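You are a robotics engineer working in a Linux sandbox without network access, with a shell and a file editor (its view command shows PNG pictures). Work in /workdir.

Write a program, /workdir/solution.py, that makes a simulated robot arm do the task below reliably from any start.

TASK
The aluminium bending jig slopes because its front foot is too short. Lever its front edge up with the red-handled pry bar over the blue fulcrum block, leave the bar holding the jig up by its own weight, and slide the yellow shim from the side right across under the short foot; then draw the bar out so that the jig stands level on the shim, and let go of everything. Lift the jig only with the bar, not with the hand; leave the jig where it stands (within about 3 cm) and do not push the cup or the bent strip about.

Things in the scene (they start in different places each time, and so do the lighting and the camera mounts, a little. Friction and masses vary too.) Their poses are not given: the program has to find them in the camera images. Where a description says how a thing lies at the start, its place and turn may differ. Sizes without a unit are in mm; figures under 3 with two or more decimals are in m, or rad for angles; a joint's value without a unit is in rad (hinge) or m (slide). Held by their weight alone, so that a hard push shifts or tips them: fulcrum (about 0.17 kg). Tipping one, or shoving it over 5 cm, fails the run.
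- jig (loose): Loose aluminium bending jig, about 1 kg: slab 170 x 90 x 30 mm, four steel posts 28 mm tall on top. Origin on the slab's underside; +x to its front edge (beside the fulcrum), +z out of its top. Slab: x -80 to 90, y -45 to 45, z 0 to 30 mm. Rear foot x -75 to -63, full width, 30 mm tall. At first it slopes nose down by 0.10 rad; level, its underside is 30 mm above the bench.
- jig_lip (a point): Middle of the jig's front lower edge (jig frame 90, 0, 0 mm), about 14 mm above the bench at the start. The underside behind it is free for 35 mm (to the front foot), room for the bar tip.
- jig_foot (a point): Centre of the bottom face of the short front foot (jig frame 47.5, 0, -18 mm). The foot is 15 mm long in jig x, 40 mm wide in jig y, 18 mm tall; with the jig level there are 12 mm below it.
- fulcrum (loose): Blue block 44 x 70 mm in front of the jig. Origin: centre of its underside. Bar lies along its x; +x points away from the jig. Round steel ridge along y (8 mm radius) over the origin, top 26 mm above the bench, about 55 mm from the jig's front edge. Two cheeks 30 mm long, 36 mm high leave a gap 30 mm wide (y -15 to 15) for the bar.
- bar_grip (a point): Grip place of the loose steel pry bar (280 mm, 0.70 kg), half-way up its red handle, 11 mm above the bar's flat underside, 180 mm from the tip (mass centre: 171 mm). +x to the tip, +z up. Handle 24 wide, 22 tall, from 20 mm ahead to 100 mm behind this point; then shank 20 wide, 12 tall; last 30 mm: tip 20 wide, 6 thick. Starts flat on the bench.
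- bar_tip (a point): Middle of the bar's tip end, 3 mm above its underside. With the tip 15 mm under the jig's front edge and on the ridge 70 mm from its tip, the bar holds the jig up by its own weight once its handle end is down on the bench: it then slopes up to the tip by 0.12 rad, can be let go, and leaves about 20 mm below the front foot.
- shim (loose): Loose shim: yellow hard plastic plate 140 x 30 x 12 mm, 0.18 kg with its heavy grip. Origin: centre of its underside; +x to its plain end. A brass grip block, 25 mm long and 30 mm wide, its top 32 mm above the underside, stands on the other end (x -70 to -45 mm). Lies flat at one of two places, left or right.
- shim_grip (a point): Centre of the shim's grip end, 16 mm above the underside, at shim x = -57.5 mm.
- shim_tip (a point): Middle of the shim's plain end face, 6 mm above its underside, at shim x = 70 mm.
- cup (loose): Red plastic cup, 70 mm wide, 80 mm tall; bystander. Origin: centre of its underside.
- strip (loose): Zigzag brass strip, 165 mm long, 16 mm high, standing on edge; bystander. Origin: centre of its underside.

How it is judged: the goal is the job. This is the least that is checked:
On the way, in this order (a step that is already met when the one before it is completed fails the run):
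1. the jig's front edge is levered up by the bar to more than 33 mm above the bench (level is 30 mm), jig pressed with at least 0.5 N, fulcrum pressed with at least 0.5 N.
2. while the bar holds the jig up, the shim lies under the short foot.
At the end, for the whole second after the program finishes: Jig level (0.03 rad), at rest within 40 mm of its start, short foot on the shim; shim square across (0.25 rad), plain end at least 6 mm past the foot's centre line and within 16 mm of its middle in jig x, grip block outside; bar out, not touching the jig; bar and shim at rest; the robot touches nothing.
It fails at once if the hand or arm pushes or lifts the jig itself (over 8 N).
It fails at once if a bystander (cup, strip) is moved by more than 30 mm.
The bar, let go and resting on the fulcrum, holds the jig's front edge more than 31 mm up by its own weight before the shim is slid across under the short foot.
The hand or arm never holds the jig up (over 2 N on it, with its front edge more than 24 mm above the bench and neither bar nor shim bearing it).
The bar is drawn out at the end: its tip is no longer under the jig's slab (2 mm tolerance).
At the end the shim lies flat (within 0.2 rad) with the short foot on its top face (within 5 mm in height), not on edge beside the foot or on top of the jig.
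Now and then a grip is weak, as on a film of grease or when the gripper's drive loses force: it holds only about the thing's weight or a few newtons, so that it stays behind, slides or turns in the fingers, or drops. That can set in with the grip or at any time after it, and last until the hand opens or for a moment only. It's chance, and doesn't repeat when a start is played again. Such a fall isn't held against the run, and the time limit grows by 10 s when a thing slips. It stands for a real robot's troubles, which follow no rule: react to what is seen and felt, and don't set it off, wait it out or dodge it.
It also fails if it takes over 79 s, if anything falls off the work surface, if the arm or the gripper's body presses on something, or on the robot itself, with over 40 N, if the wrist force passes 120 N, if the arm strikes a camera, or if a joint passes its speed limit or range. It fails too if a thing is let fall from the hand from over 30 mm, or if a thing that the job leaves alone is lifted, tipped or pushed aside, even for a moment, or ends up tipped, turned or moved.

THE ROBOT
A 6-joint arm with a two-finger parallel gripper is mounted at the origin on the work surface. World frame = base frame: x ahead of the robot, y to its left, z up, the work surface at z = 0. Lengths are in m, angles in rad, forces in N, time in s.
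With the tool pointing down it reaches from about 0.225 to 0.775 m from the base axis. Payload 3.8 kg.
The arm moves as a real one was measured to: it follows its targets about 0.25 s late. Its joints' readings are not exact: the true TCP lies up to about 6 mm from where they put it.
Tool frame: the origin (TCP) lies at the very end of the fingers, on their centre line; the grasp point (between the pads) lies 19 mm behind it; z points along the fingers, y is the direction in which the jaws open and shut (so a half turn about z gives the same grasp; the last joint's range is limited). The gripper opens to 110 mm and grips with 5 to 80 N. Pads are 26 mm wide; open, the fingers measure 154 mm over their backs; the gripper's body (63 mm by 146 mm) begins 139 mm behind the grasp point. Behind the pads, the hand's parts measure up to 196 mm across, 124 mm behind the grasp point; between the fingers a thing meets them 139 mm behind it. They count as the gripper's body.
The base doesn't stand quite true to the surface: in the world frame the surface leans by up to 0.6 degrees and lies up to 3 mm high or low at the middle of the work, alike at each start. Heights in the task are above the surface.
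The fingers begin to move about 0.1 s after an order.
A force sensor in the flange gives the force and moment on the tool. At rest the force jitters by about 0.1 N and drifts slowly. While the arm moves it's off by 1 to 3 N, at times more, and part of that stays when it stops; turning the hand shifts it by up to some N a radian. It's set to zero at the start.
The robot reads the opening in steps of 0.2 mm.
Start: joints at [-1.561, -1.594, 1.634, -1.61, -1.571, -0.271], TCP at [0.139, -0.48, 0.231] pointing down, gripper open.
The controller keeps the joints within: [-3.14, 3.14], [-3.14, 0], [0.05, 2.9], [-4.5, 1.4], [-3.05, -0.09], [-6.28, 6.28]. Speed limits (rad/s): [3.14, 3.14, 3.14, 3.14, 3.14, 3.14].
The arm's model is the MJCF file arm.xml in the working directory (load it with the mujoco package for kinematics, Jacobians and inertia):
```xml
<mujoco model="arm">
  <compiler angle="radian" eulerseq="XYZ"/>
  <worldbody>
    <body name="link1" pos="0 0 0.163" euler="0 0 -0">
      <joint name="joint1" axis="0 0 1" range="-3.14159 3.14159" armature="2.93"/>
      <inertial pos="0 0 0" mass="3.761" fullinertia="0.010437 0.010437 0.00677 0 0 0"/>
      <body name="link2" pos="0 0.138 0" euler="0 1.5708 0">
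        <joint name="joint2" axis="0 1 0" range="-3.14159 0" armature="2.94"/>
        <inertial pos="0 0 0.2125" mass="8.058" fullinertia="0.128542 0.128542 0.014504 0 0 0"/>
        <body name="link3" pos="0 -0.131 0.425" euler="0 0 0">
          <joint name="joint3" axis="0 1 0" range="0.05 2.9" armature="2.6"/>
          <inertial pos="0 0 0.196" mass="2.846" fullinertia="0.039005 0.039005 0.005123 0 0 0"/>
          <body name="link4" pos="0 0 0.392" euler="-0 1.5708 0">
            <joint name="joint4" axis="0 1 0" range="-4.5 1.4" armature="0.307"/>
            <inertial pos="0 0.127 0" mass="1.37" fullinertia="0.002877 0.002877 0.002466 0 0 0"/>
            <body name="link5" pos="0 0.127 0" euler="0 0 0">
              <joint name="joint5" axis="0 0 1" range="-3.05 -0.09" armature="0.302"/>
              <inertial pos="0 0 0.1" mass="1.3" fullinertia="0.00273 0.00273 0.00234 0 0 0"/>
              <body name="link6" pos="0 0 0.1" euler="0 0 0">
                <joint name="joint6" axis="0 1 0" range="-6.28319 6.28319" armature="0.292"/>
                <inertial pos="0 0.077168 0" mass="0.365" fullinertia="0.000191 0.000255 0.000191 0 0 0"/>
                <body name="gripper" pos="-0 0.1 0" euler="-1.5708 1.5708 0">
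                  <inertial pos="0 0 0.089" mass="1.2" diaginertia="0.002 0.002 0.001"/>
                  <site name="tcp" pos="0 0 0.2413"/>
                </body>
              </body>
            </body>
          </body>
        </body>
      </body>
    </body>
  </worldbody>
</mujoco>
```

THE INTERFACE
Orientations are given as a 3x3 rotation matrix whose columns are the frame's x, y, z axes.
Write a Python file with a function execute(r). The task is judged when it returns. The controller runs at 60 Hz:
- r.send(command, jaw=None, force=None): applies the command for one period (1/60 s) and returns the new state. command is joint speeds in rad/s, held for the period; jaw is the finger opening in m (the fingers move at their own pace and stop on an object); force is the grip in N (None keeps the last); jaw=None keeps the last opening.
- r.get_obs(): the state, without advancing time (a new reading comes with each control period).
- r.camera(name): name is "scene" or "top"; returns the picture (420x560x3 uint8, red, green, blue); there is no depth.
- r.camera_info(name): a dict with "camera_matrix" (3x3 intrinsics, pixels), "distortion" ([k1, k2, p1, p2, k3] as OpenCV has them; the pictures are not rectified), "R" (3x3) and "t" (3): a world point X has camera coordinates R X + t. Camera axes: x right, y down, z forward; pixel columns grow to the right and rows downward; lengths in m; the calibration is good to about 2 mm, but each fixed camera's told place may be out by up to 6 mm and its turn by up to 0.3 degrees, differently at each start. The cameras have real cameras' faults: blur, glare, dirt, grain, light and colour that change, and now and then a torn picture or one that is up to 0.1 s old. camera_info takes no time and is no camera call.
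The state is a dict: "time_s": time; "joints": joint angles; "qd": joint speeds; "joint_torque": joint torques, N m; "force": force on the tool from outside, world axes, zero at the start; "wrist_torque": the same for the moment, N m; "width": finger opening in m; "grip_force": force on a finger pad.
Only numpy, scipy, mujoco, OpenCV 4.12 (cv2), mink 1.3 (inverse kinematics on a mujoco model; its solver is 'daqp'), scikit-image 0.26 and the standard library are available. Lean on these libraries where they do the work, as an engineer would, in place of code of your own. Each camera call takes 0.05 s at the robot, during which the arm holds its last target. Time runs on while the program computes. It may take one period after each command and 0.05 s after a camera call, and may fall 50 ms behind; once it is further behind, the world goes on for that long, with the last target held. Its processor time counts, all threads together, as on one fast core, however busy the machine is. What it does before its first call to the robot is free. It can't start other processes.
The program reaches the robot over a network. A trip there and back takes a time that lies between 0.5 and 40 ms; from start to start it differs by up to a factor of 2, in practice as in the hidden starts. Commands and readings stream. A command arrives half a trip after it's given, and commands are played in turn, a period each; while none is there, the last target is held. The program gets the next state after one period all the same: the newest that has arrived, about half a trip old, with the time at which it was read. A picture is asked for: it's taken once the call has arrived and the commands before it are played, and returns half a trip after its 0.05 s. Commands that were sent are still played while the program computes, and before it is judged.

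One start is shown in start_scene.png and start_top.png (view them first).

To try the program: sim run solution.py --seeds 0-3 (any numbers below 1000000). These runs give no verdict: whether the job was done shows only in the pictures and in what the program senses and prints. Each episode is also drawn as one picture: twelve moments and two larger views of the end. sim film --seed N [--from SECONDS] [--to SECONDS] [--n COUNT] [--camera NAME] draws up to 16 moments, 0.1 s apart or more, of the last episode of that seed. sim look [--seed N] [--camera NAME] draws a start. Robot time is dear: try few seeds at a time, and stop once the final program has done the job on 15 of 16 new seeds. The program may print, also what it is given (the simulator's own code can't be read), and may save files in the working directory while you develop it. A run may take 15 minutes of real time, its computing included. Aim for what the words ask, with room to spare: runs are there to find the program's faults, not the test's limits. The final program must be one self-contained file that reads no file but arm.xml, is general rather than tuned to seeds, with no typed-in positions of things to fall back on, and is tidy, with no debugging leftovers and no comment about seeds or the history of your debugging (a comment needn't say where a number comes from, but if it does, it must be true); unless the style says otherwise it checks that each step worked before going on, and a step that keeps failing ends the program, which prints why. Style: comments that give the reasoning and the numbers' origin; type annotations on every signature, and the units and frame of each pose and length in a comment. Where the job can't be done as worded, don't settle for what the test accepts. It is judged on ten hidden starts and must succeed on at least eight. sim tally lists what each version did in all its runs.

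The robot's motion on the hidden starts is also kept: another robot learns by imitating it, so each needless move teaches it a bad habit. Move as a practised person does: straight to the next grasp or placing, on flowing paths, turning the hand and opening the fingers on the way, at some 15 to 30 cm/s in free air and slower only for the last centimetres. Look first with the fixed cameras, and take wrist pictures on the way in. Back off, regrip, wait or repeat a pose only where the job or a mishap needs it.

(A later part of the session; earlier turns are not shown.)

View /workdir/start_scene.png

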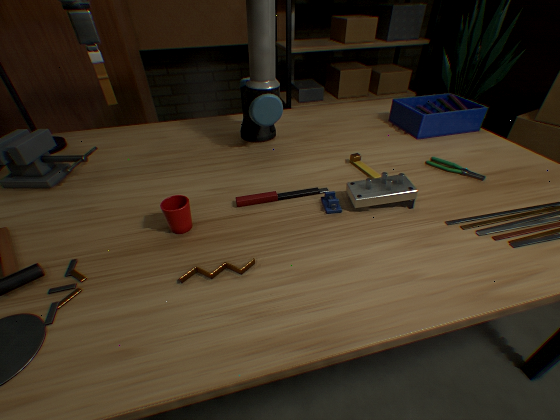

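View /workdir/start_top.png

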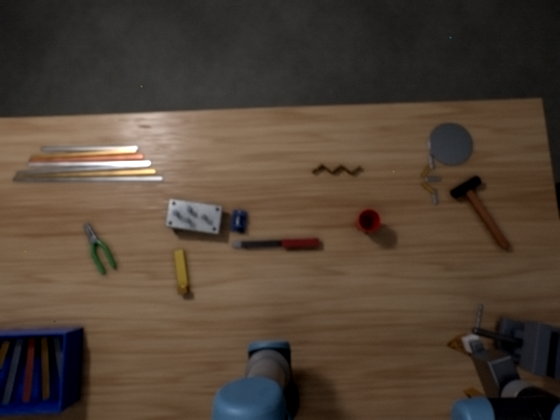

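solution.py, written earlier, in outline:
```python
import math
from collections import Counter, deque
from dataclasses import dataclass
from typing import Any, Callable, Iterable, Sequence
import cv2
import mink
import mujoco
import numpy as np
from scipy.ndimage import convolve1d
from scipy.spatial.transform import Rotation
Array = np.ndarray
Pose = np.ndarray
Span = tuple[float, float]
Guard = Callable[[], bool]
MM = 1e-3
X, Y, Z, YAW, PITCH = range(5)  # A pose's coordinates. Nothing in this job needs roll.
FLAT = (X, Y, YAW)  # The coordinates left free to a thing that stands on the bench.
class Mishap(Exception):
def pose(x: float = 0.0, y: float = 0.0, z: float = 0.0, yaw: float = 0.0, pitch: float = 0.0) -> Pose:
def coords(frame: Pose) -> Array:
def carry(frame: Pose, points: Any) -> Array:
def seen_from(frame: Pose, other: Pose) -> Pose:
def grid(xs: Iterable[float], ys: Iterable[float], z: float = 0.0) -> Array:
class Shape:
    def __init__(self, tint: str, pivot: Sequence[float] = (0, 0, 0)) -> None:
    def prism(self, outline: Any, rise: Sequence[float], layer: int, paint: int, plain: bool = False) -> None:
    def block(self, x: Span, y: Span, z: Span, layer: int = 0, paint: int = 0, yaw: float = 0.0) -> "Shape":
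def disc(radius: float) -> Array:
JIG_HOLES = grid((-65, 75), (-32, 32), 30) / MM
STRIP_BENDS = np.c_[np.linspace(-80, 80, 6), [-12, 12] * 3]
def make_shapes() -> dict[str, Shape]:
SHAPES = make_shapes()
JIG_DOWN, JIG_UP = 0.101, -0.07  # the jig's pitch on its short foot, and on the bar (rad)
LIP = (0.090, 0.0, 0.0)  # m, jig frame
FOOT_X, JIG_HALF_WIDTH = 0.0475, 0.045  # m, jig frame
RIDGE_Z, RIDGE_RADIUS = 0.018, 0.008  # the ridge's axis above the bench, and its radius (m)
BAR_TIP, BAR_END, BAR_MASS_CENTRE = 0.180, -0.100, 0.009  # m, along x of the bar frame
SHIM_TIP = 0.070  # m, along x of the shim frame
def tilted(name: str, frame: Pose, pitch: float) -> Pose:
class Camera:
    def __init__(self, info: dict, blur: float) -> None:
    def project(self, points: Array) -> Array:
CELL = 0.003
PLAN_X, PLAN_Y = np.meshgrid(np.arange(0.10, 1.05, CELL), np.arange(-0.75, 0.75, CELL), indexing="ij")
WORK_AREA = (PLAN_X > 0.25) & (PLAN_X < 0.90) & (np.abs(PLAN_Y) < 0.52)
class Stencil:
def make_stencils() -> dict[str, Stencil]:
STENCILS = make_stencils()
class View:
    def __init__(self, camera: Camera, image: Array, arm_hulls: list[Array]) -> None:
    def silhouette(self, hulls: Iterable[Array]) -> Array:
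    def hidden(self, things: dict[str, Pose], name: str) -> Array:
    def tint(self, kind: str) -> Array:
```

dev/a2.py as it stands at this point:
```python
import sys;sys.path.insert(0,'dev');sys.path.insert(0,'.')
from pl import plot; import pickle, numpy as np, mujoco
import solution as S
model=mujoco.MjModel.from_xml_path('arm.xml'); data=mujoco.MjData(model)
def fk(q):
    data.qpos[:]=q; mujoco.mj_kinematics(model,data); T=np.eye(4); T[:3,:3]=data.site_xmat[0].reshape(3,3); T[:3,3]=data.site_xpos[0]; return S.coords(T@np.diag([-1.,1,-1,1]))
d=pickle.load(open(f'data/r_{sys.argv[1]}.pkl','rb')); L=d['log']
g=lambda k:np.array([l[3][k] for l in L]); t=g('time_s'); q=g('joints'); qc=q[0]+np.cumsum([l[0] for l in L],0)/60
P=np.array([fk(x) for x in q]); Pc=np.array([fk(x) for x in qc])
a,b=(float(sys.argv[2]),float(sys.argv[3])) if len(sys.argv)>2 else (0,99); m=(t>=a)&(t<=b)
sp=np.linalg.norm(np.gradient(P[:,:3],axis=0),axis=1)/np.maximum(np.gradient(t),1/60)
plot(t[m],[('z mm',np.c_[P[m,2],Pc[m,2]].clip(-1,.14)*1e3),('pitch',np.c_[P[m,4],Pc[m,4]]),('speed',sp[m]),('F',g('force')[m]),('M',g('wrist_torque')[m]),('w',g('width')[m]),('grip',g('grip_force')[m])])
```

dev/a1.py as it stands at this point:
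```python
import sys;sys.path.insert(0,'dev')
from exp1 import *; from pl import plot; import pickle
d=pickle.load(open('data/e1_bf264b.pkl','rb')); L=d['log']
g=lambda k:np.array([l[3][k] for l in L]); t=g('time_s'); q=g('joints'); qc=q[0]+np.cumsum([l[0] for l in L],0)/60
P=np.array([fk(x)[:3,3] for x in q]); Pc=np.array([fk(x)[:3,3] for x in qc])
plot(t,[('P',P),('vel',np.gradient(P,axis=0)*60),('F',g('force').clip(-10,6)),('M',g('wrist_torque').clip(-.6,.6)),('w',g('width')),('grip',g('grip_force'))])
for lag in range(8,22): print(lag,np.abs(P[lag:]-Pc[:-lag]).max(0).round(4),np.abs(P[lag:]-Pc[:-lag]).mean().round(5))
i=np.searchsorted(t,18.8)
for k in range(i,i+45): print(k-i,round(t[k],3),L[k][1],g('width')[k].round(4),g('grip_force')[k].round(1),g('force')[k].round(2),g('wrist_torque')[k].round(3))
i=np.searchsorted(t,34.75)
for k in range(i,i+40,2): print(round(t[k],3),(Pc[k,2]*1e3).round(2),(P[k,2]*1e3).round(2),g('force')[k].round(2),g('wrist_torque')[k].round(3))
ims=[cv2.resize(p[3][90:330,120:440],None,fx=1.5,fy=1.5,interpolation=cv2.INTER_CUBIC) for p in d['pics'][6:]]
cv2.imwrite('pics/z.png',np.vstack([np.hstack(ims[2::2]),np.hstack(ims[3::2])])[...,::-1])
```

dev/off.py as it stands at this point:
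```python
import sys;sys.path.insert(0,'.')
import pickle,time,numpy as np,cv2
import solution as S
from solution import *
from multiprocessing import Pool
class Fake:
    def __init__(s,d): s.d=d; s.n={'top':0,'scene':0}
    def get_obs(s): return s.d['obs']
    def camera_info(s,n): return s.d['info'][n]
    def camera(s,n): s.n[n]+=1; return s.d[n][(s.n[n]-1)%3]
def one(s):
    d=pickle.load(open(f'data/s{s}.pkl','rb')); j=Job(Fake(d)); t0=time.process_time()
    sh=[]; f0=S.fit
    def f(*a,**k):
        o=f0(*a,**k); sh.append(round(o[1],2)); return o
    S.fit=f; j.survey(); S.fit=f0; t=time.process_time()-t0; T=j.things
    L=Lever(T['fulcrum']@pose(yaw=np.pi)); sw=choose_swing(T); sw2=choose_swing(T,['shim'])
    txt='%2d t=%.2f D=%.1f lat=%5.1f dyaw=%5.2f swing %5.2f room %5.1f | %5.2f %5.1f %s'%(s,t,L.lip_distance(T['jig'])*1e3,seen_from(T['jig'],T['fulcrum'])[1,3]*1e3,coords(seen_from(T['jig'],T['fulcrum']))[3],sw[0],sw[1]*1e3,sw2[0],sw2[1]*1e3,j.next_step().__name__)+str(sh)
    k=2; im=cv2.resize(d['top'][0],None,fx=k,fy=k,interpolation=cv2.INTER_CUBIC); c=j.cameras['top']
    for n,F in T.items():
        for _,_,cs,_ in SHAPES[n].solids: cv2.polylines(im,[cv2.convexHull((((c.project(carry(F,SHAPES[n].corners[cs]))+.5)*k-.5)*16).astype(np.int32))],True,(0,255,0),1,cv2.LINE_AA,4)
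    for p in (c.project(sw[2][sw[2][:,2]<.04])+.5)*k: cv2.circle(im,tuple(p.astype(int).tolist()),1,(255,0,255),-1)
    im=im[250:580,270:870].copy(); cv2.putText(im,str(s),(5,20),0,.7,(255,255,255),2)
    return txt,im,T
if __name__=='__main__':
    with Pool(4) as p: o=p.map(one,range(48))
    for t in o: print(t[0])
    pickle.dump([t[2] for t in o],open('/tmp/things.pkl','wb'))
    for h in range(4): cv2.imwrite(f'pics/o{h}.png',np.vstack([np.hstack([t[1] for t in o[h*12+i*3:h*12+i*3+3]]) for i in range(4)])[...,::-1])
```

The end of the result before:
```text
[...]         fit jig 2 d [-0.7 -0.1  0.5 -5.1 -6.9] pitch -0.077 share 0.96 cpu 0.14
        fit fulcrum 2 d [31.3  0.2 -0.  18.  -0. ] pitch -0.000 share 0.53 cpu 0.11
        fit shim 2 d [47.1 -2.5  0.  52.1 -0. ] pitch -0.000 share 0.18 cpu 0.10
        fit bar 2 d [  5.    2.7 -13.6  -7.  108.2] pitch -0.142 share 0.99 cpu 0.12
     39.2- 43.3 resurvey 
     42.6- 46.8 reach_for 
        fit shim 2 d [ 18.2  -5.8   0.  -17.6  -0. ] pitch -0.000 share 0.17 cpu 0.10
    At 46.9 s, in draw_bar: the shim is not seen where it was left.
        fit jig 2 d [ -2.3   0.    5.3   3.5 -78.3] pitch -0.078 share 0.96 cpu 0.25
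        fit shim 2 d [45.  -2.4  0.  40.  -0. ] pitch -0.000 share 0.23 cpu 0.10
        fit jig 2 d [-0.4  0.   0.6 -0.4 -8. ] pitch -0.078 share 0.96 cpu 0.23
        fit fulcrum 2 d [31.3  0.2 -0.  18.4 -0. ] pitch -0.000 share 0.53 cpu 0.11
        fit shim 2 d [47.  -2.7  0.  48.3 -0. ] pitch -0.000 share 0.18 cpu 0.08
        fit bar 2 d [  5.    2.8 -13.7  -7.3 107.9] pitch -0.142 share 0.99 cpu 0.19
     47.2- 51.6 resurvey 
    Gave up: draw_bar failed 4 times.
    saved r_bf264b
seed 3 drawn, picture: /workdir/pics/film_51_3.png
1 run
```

```bash
cd /workdir; python dev/a2.py bf264b 3.5 22.5; cat > dev/pics.py <<'E'
import sys,pickle,cv2,numpy as np
d=pickle.load(open(f'data/r_{sys.argv[1]}.pkl','rb')); a,b=int(sys.argv[2]),int(sys.argv[3])
ims=[]
for i,(n,k,o,im) in list(enumerate(d['pics']))[a:b]:
    c=im[130:280,150:380] if n=='top' else im[140:290,200:430]
    c=cv2.resize(c,None,fx=2.6,fy=2.6,interpolation=cv2.INTER_CUBIC); cv2.putText(c,'%d %.1f'%(i,o['time_s']),(5,20),0,.7,(255,255,255),2); ims.append(c)
while len(ims)%3: ims.append(ims[0]*0)
cv2.imwrite('pics/z.png',np.vstack([np.hstack(ims[i:i+3]) for i in range(0,len(ims),3)])[...,::-1])
E
python dev/pics.py bf264b 6 18
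```

View /workdir/pics/p.png

View /workdir/pics/z.png

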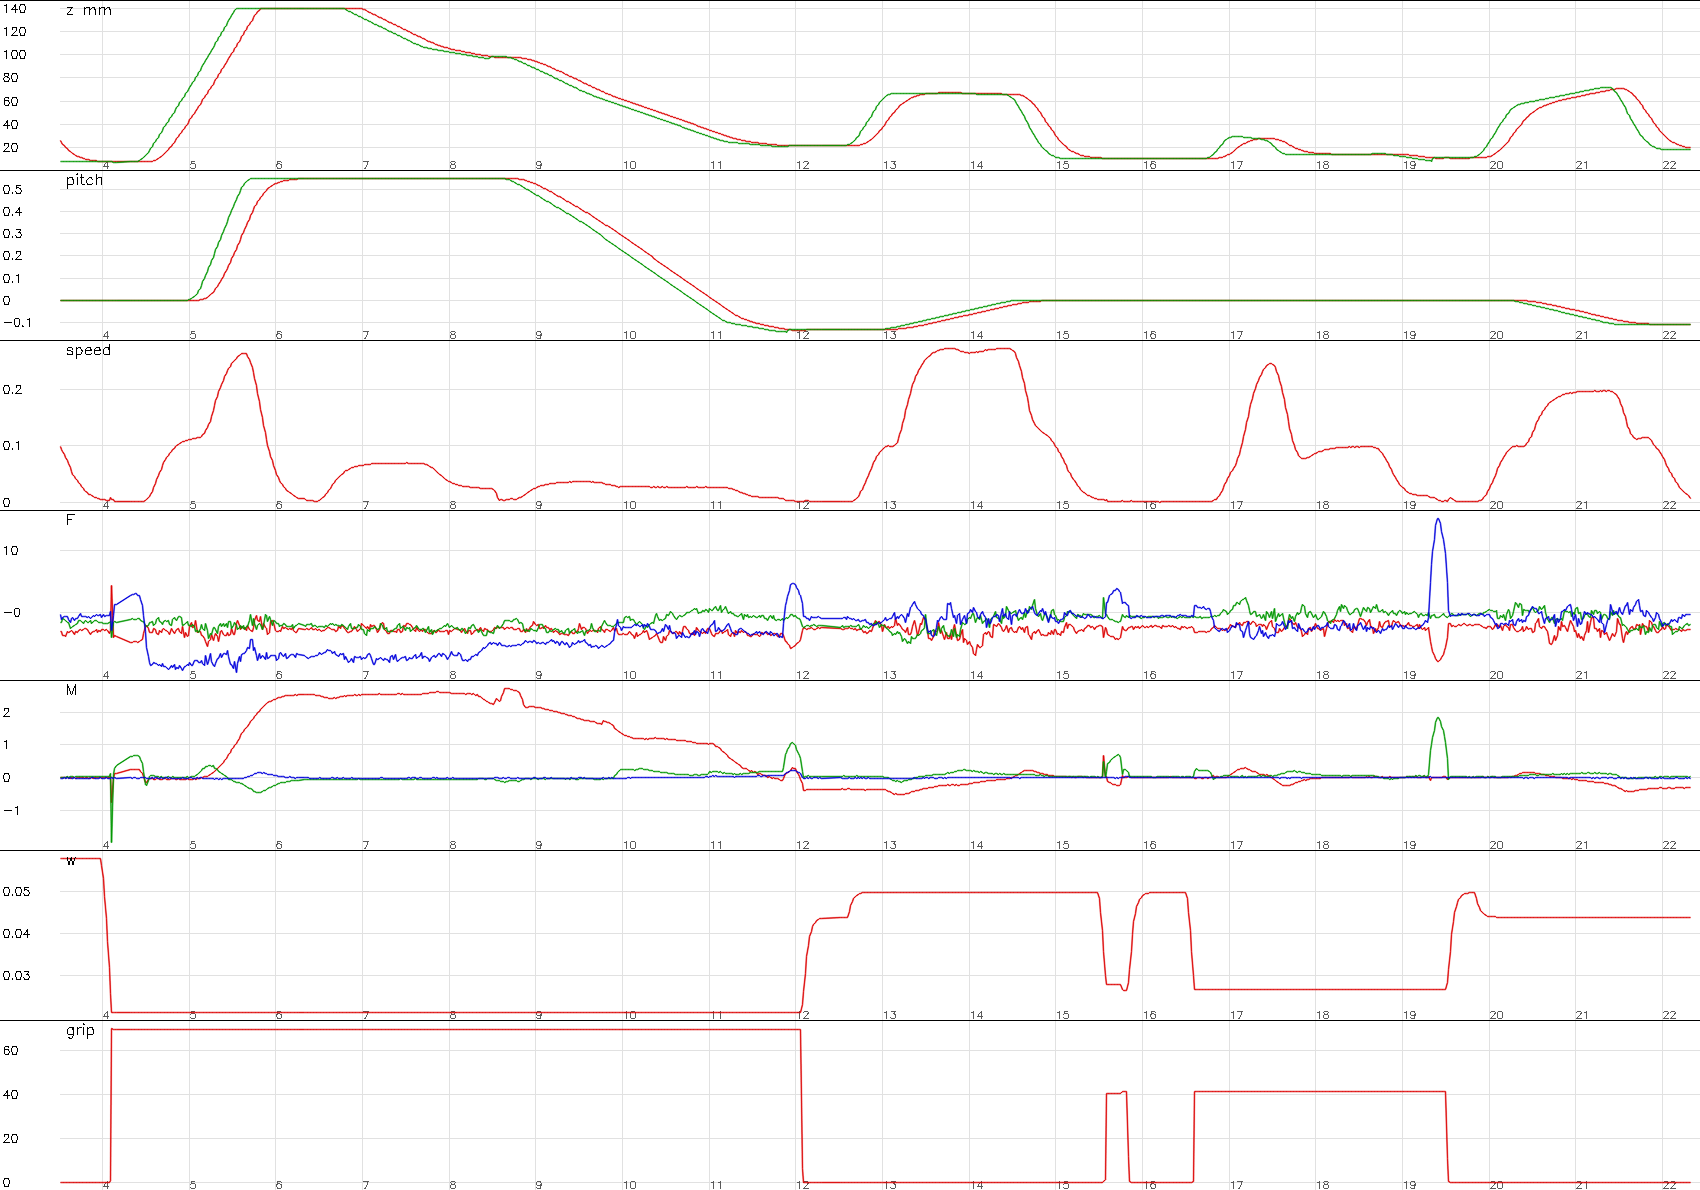

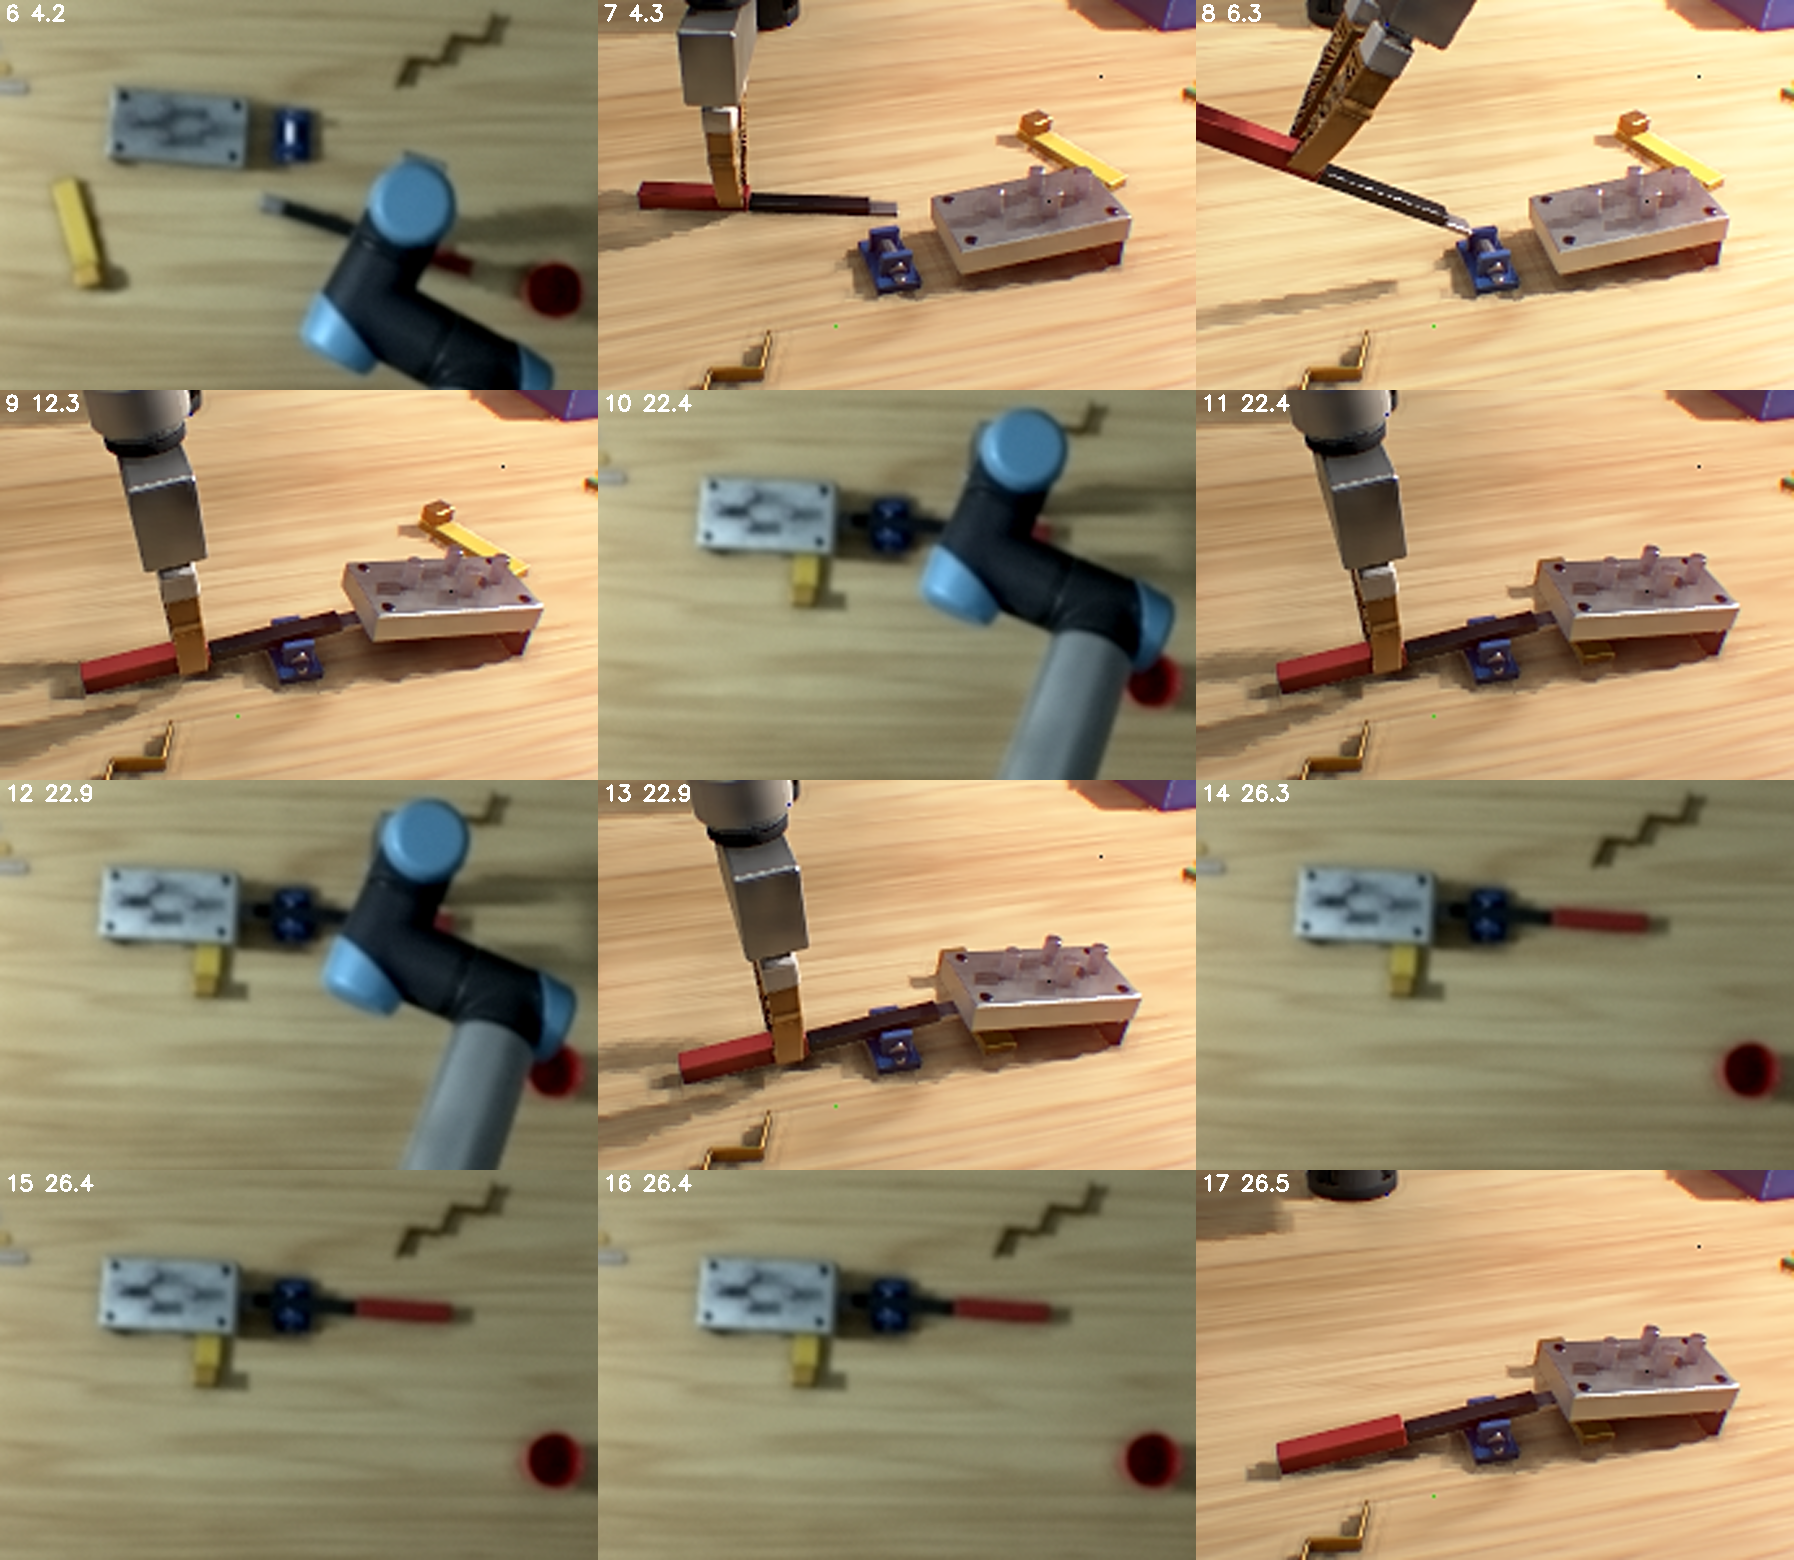

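```bash
cd /workdir; cat > dev/rp.py <<'E'
import sys;sys.path.insert(0,'dev');sys.path.insert(0,'.')
import pickle,numpy as np,cv2,time
import solution as S
from solution import *
np.set_printoptions(suppress=True,precision=1,linewidth=200)
class Fake:
    def __init__(s,o): s.o=o
    def get_obs(s): return s.o
def fits(tag):
    d=pickle.load(open(f'data/{tag}.pkl' if '_' in tag else f'data/r_{tag}.pkl','rb')); arm=Arm(Fake(d['log'][0][3]))
    for n in d['notes']:
        if n[0]!='fit' or n[1]==0: continue
        _,k,np_,name,guesses,things,free,cams,out=n; views=[]
        for c,bl in cams:
            cn='top' if bl>1 else 'scene'; P=[p for p in d['pics'][:np_] if p[0]==cn and p[1]==d['pics'][np_-1][1]][-3:]
            cam=Camera(d['info'][cn],bl); cam.centre=c; arm.state=P[-1][2]
            views.append(View(cam,np.sort([p[3] for p in P],0)[len(P)//2] if len(P)==3 else P[-1][3],arm.hulls()))
        yield P[-1][2]['time_s'],name,guesses,views,things,free,out
def tile(v,name,things,poses,k=5,W=120,H=70,tint=False):
    c=v.camera.project(carry(poses[0],SHAPES[name].corners)); c=(c.min(0)+c.max(0))/2; o=(c-[W/2,H/2]).astype(int).clip(0,[560-W,420-H])
    im=v.image.copy() if not tint else cv2.cvtColor((v.tint(SHAPES[name].tint)*255).astype(np.uint8),cv2.COLOR_GRAY2RGB); m=v.hidden(things,name)>0; im[m]=im[m]*.6+[0,30,60]
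    im=cv2.resize(im[o[1]:o[1]+H,o[0]:o[0]+W],None,fx=k,fy=k,interpolation=cv2.INTER_CUBIC)
    for F,col in zip(poses,[(0,255,0),(255,0,255)]):
        for _,_,cs,_ in SHAPES[name].solids: cv2.polylines(im,[cv2.convexHull((((v.camera.project(carry(F,SHAPES[name].corners[cs]))-o+.5)*k-.5)*16).astype(np.int32))],True,col,1,cv2.LINE_AA,4)
    return im
def sheet(ims,n=3):
    while len(ims)%n: ims.append(ims[0]*0)
    cv2.imwrite('pics/z.png',np.vstack([np.hstack(ims[i:i+n]) for i in range(0,len(ims),n)])[...,::-1])
if __name__=='__main__':
    ims=[]
    for t,name,g,views,things,free,out in fits(sys.argv[1]):
        if not float(sys.argv[2])<=t<=float(sys.argv[3]): continue
        o=fit(name,g,views,things,free); print(round(t,1),name,coords(seen_from(g[len(g)//2],o[0]))*1e3,round(o[1],2))
        for v in views: ims.append(tile(v,name,things,[o[0],g[len(g)//2]]))
        if name=='shim':
            for v in views: ims.append(tile(v,name,things,[o[0],g[len(g)//2]],tint=True))
    sheet(ims)
E
python dev/rp.py bf264b 0 22.5;  python dev/a2.py bf264b 6.3 12.3
```

View /workdir/pics/z.png

View /workdir/pics/p.png

```text
4.3 bar [ 0.2 -1.   0.   0.  -0. ] 0.96
6.3 bar [ 3.8  0.1  0.9 -0.   4.8] 0.95
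12.3 jig [ -4.8  -2.8   4.6 -12.5 -68.2] 0.95
12.3 bar [ 2.9  4.5 -3.  20.4 25.7] 0.98
22.4 shim [16.9 -4.9  0.  28.  -0. ] 0.14
```

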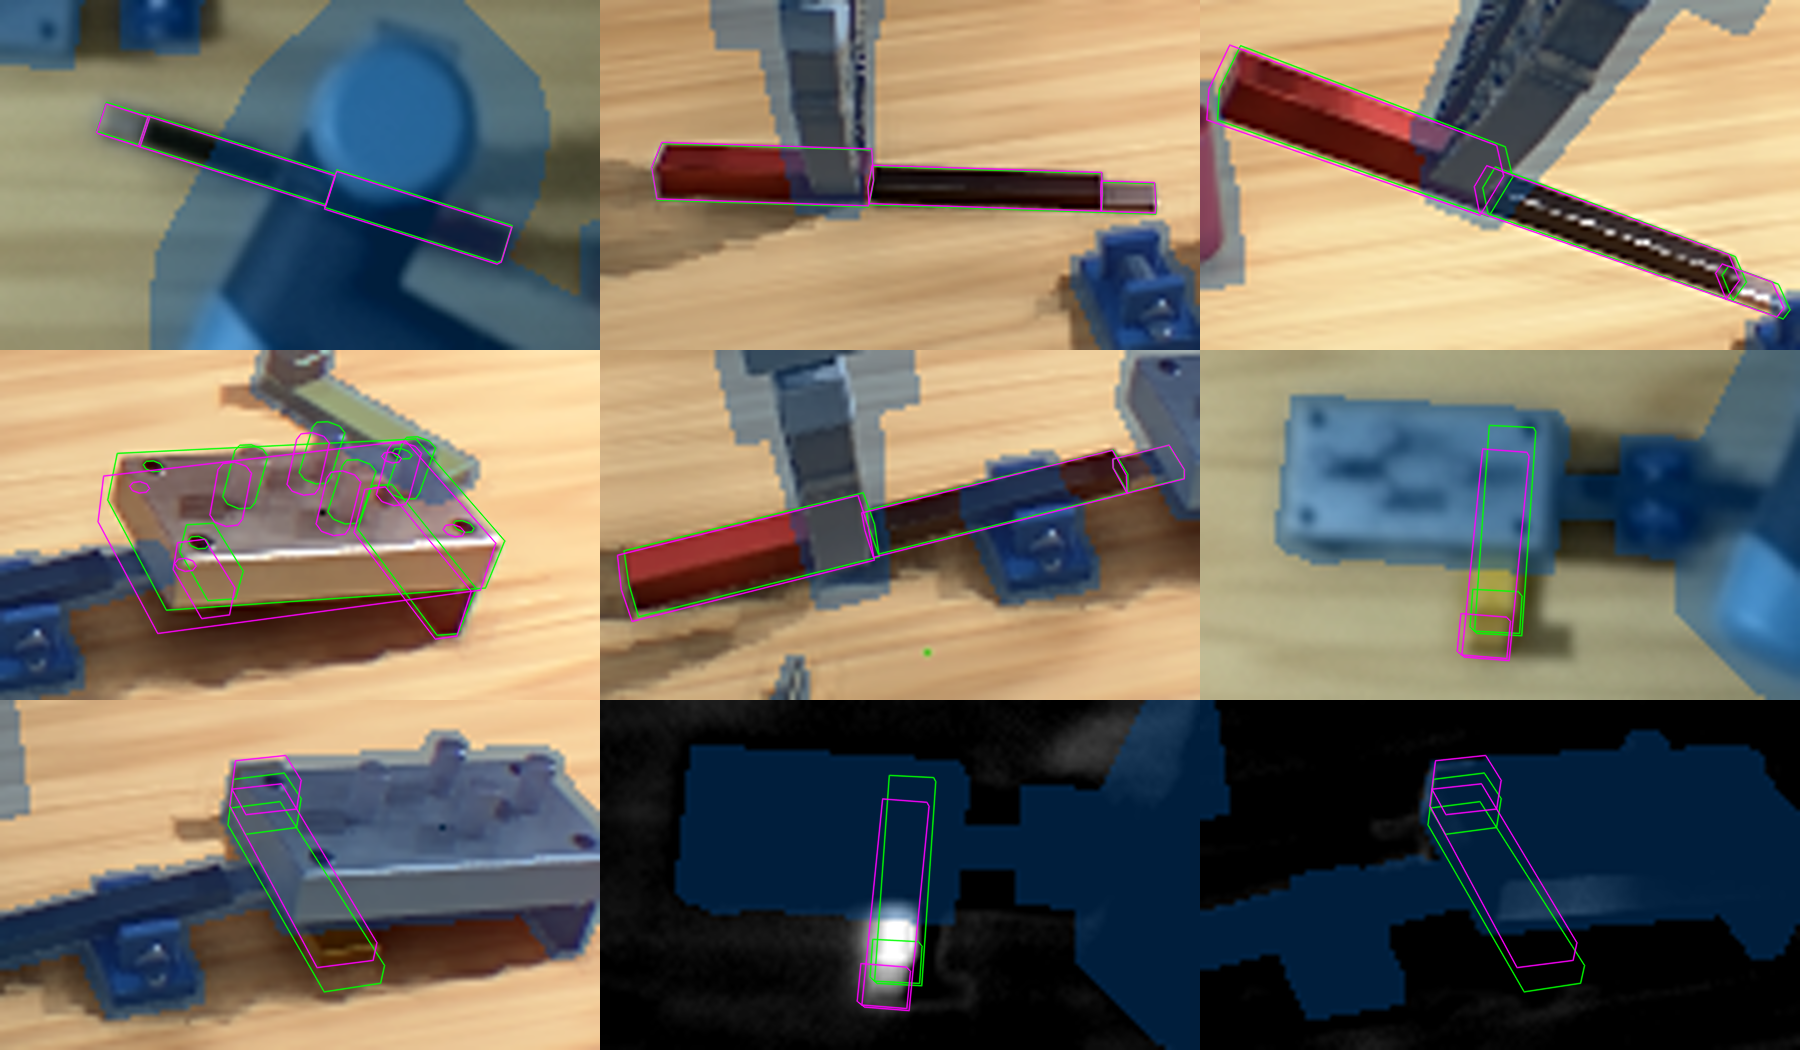

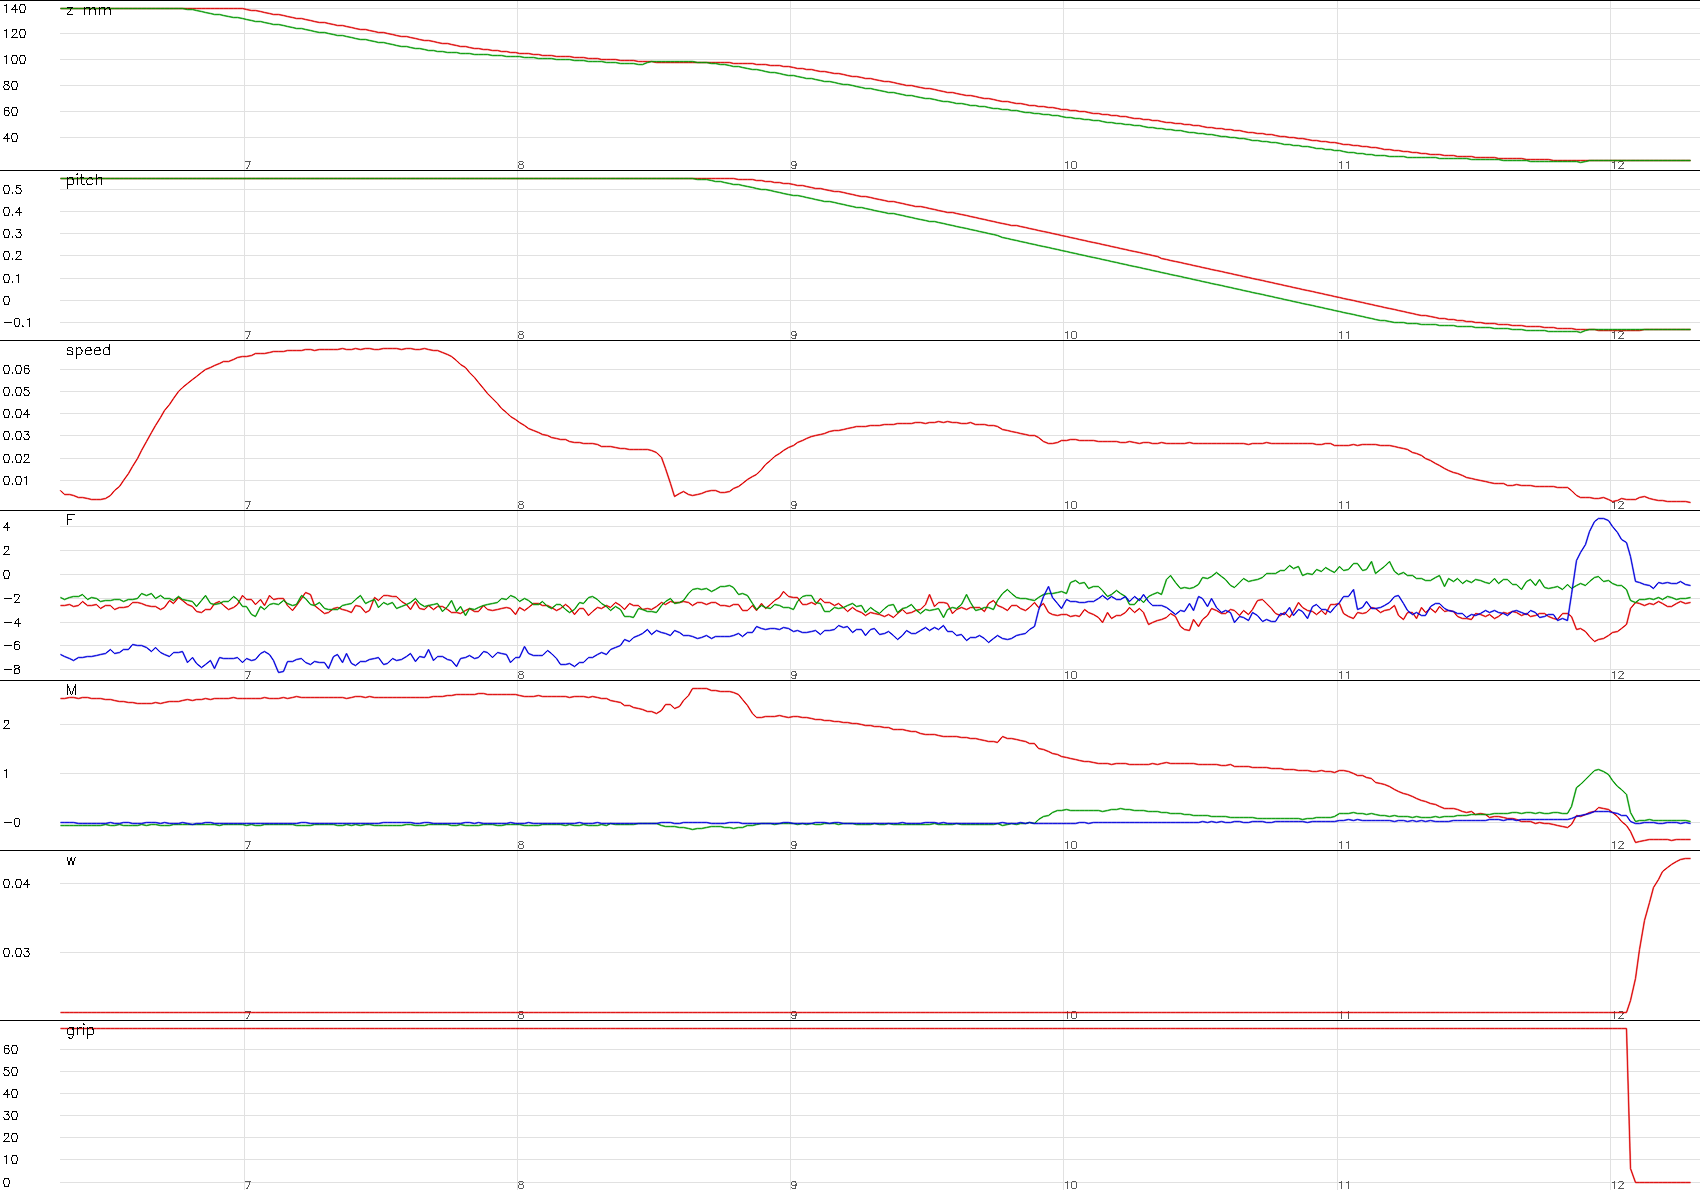

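```bash
cd /workdir; cat > dev/a3.py <<'E'
from rp import *
d=pickle.load(open('data/e1_bf264b.pkl','rb')); arm=Arm(Fake(d['log'][0][3])); things=pickle.load(open('/tmp/things.pkl','rb'))[3]
cams={n:Camera(d['info'][n],b) for n,b in(('top',1.1),('scene',.55))}
for k in (8,10,12,14):
  for n,i,o,im in d['pics'][k:k+2]:
    arm.state=o; v=View(cams[n],im,arm.hulls()); E=arm.hand()@pose(z=-.007)
    T,sh=fit('bar',[E],[v],{k:things[k] for k in('jig','fulcrum')},(X,Y)); print(k,n,coords(E)*1e3,(T-E)[:2,3]*1e3,round(sh,2))
E
cd dev; sed -i 's/^import sys;sys.path.insert(0,.dev.);sys.path.insert(0,.\..)/import sys;sys.path.insert(0,"dev");sys.path.insert(0,".")/' rp.py; cd ..; python dev/a3.py
```

```text
8 top [  513.1  -126.1    -0.  -1872.6    -0. ] [3.4 8.7] 0.0
8 scene [  513.1  -126.1    -0.  -1872.6    -0. ] [10.3 14.4] 0.35
10 top [  512.7  -125.9    62.3 -1872.7     0.3] [-13.2  -1.2] 0.0
10 scene [  512.7  -125.9    62.3 -1872.7     0.3] [-2.8  4. ] 0.28
12 top [  647.5  -119.2   106.2 -1604.7  -418.3] [-0.9 48.9] 0.0
12 scene [  647.5  -119.2   106.2 -1604.7  -418.5] [-6.7 -1.6] 0.15
14 top [  647.6  -116.    105.7 -1605.7    80.2] [ 6.7 22.8] 0.0
14 scene [  647.6  -116.    105.7 -1605.7    80.3] [-4.7 29.8] 0.52
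```

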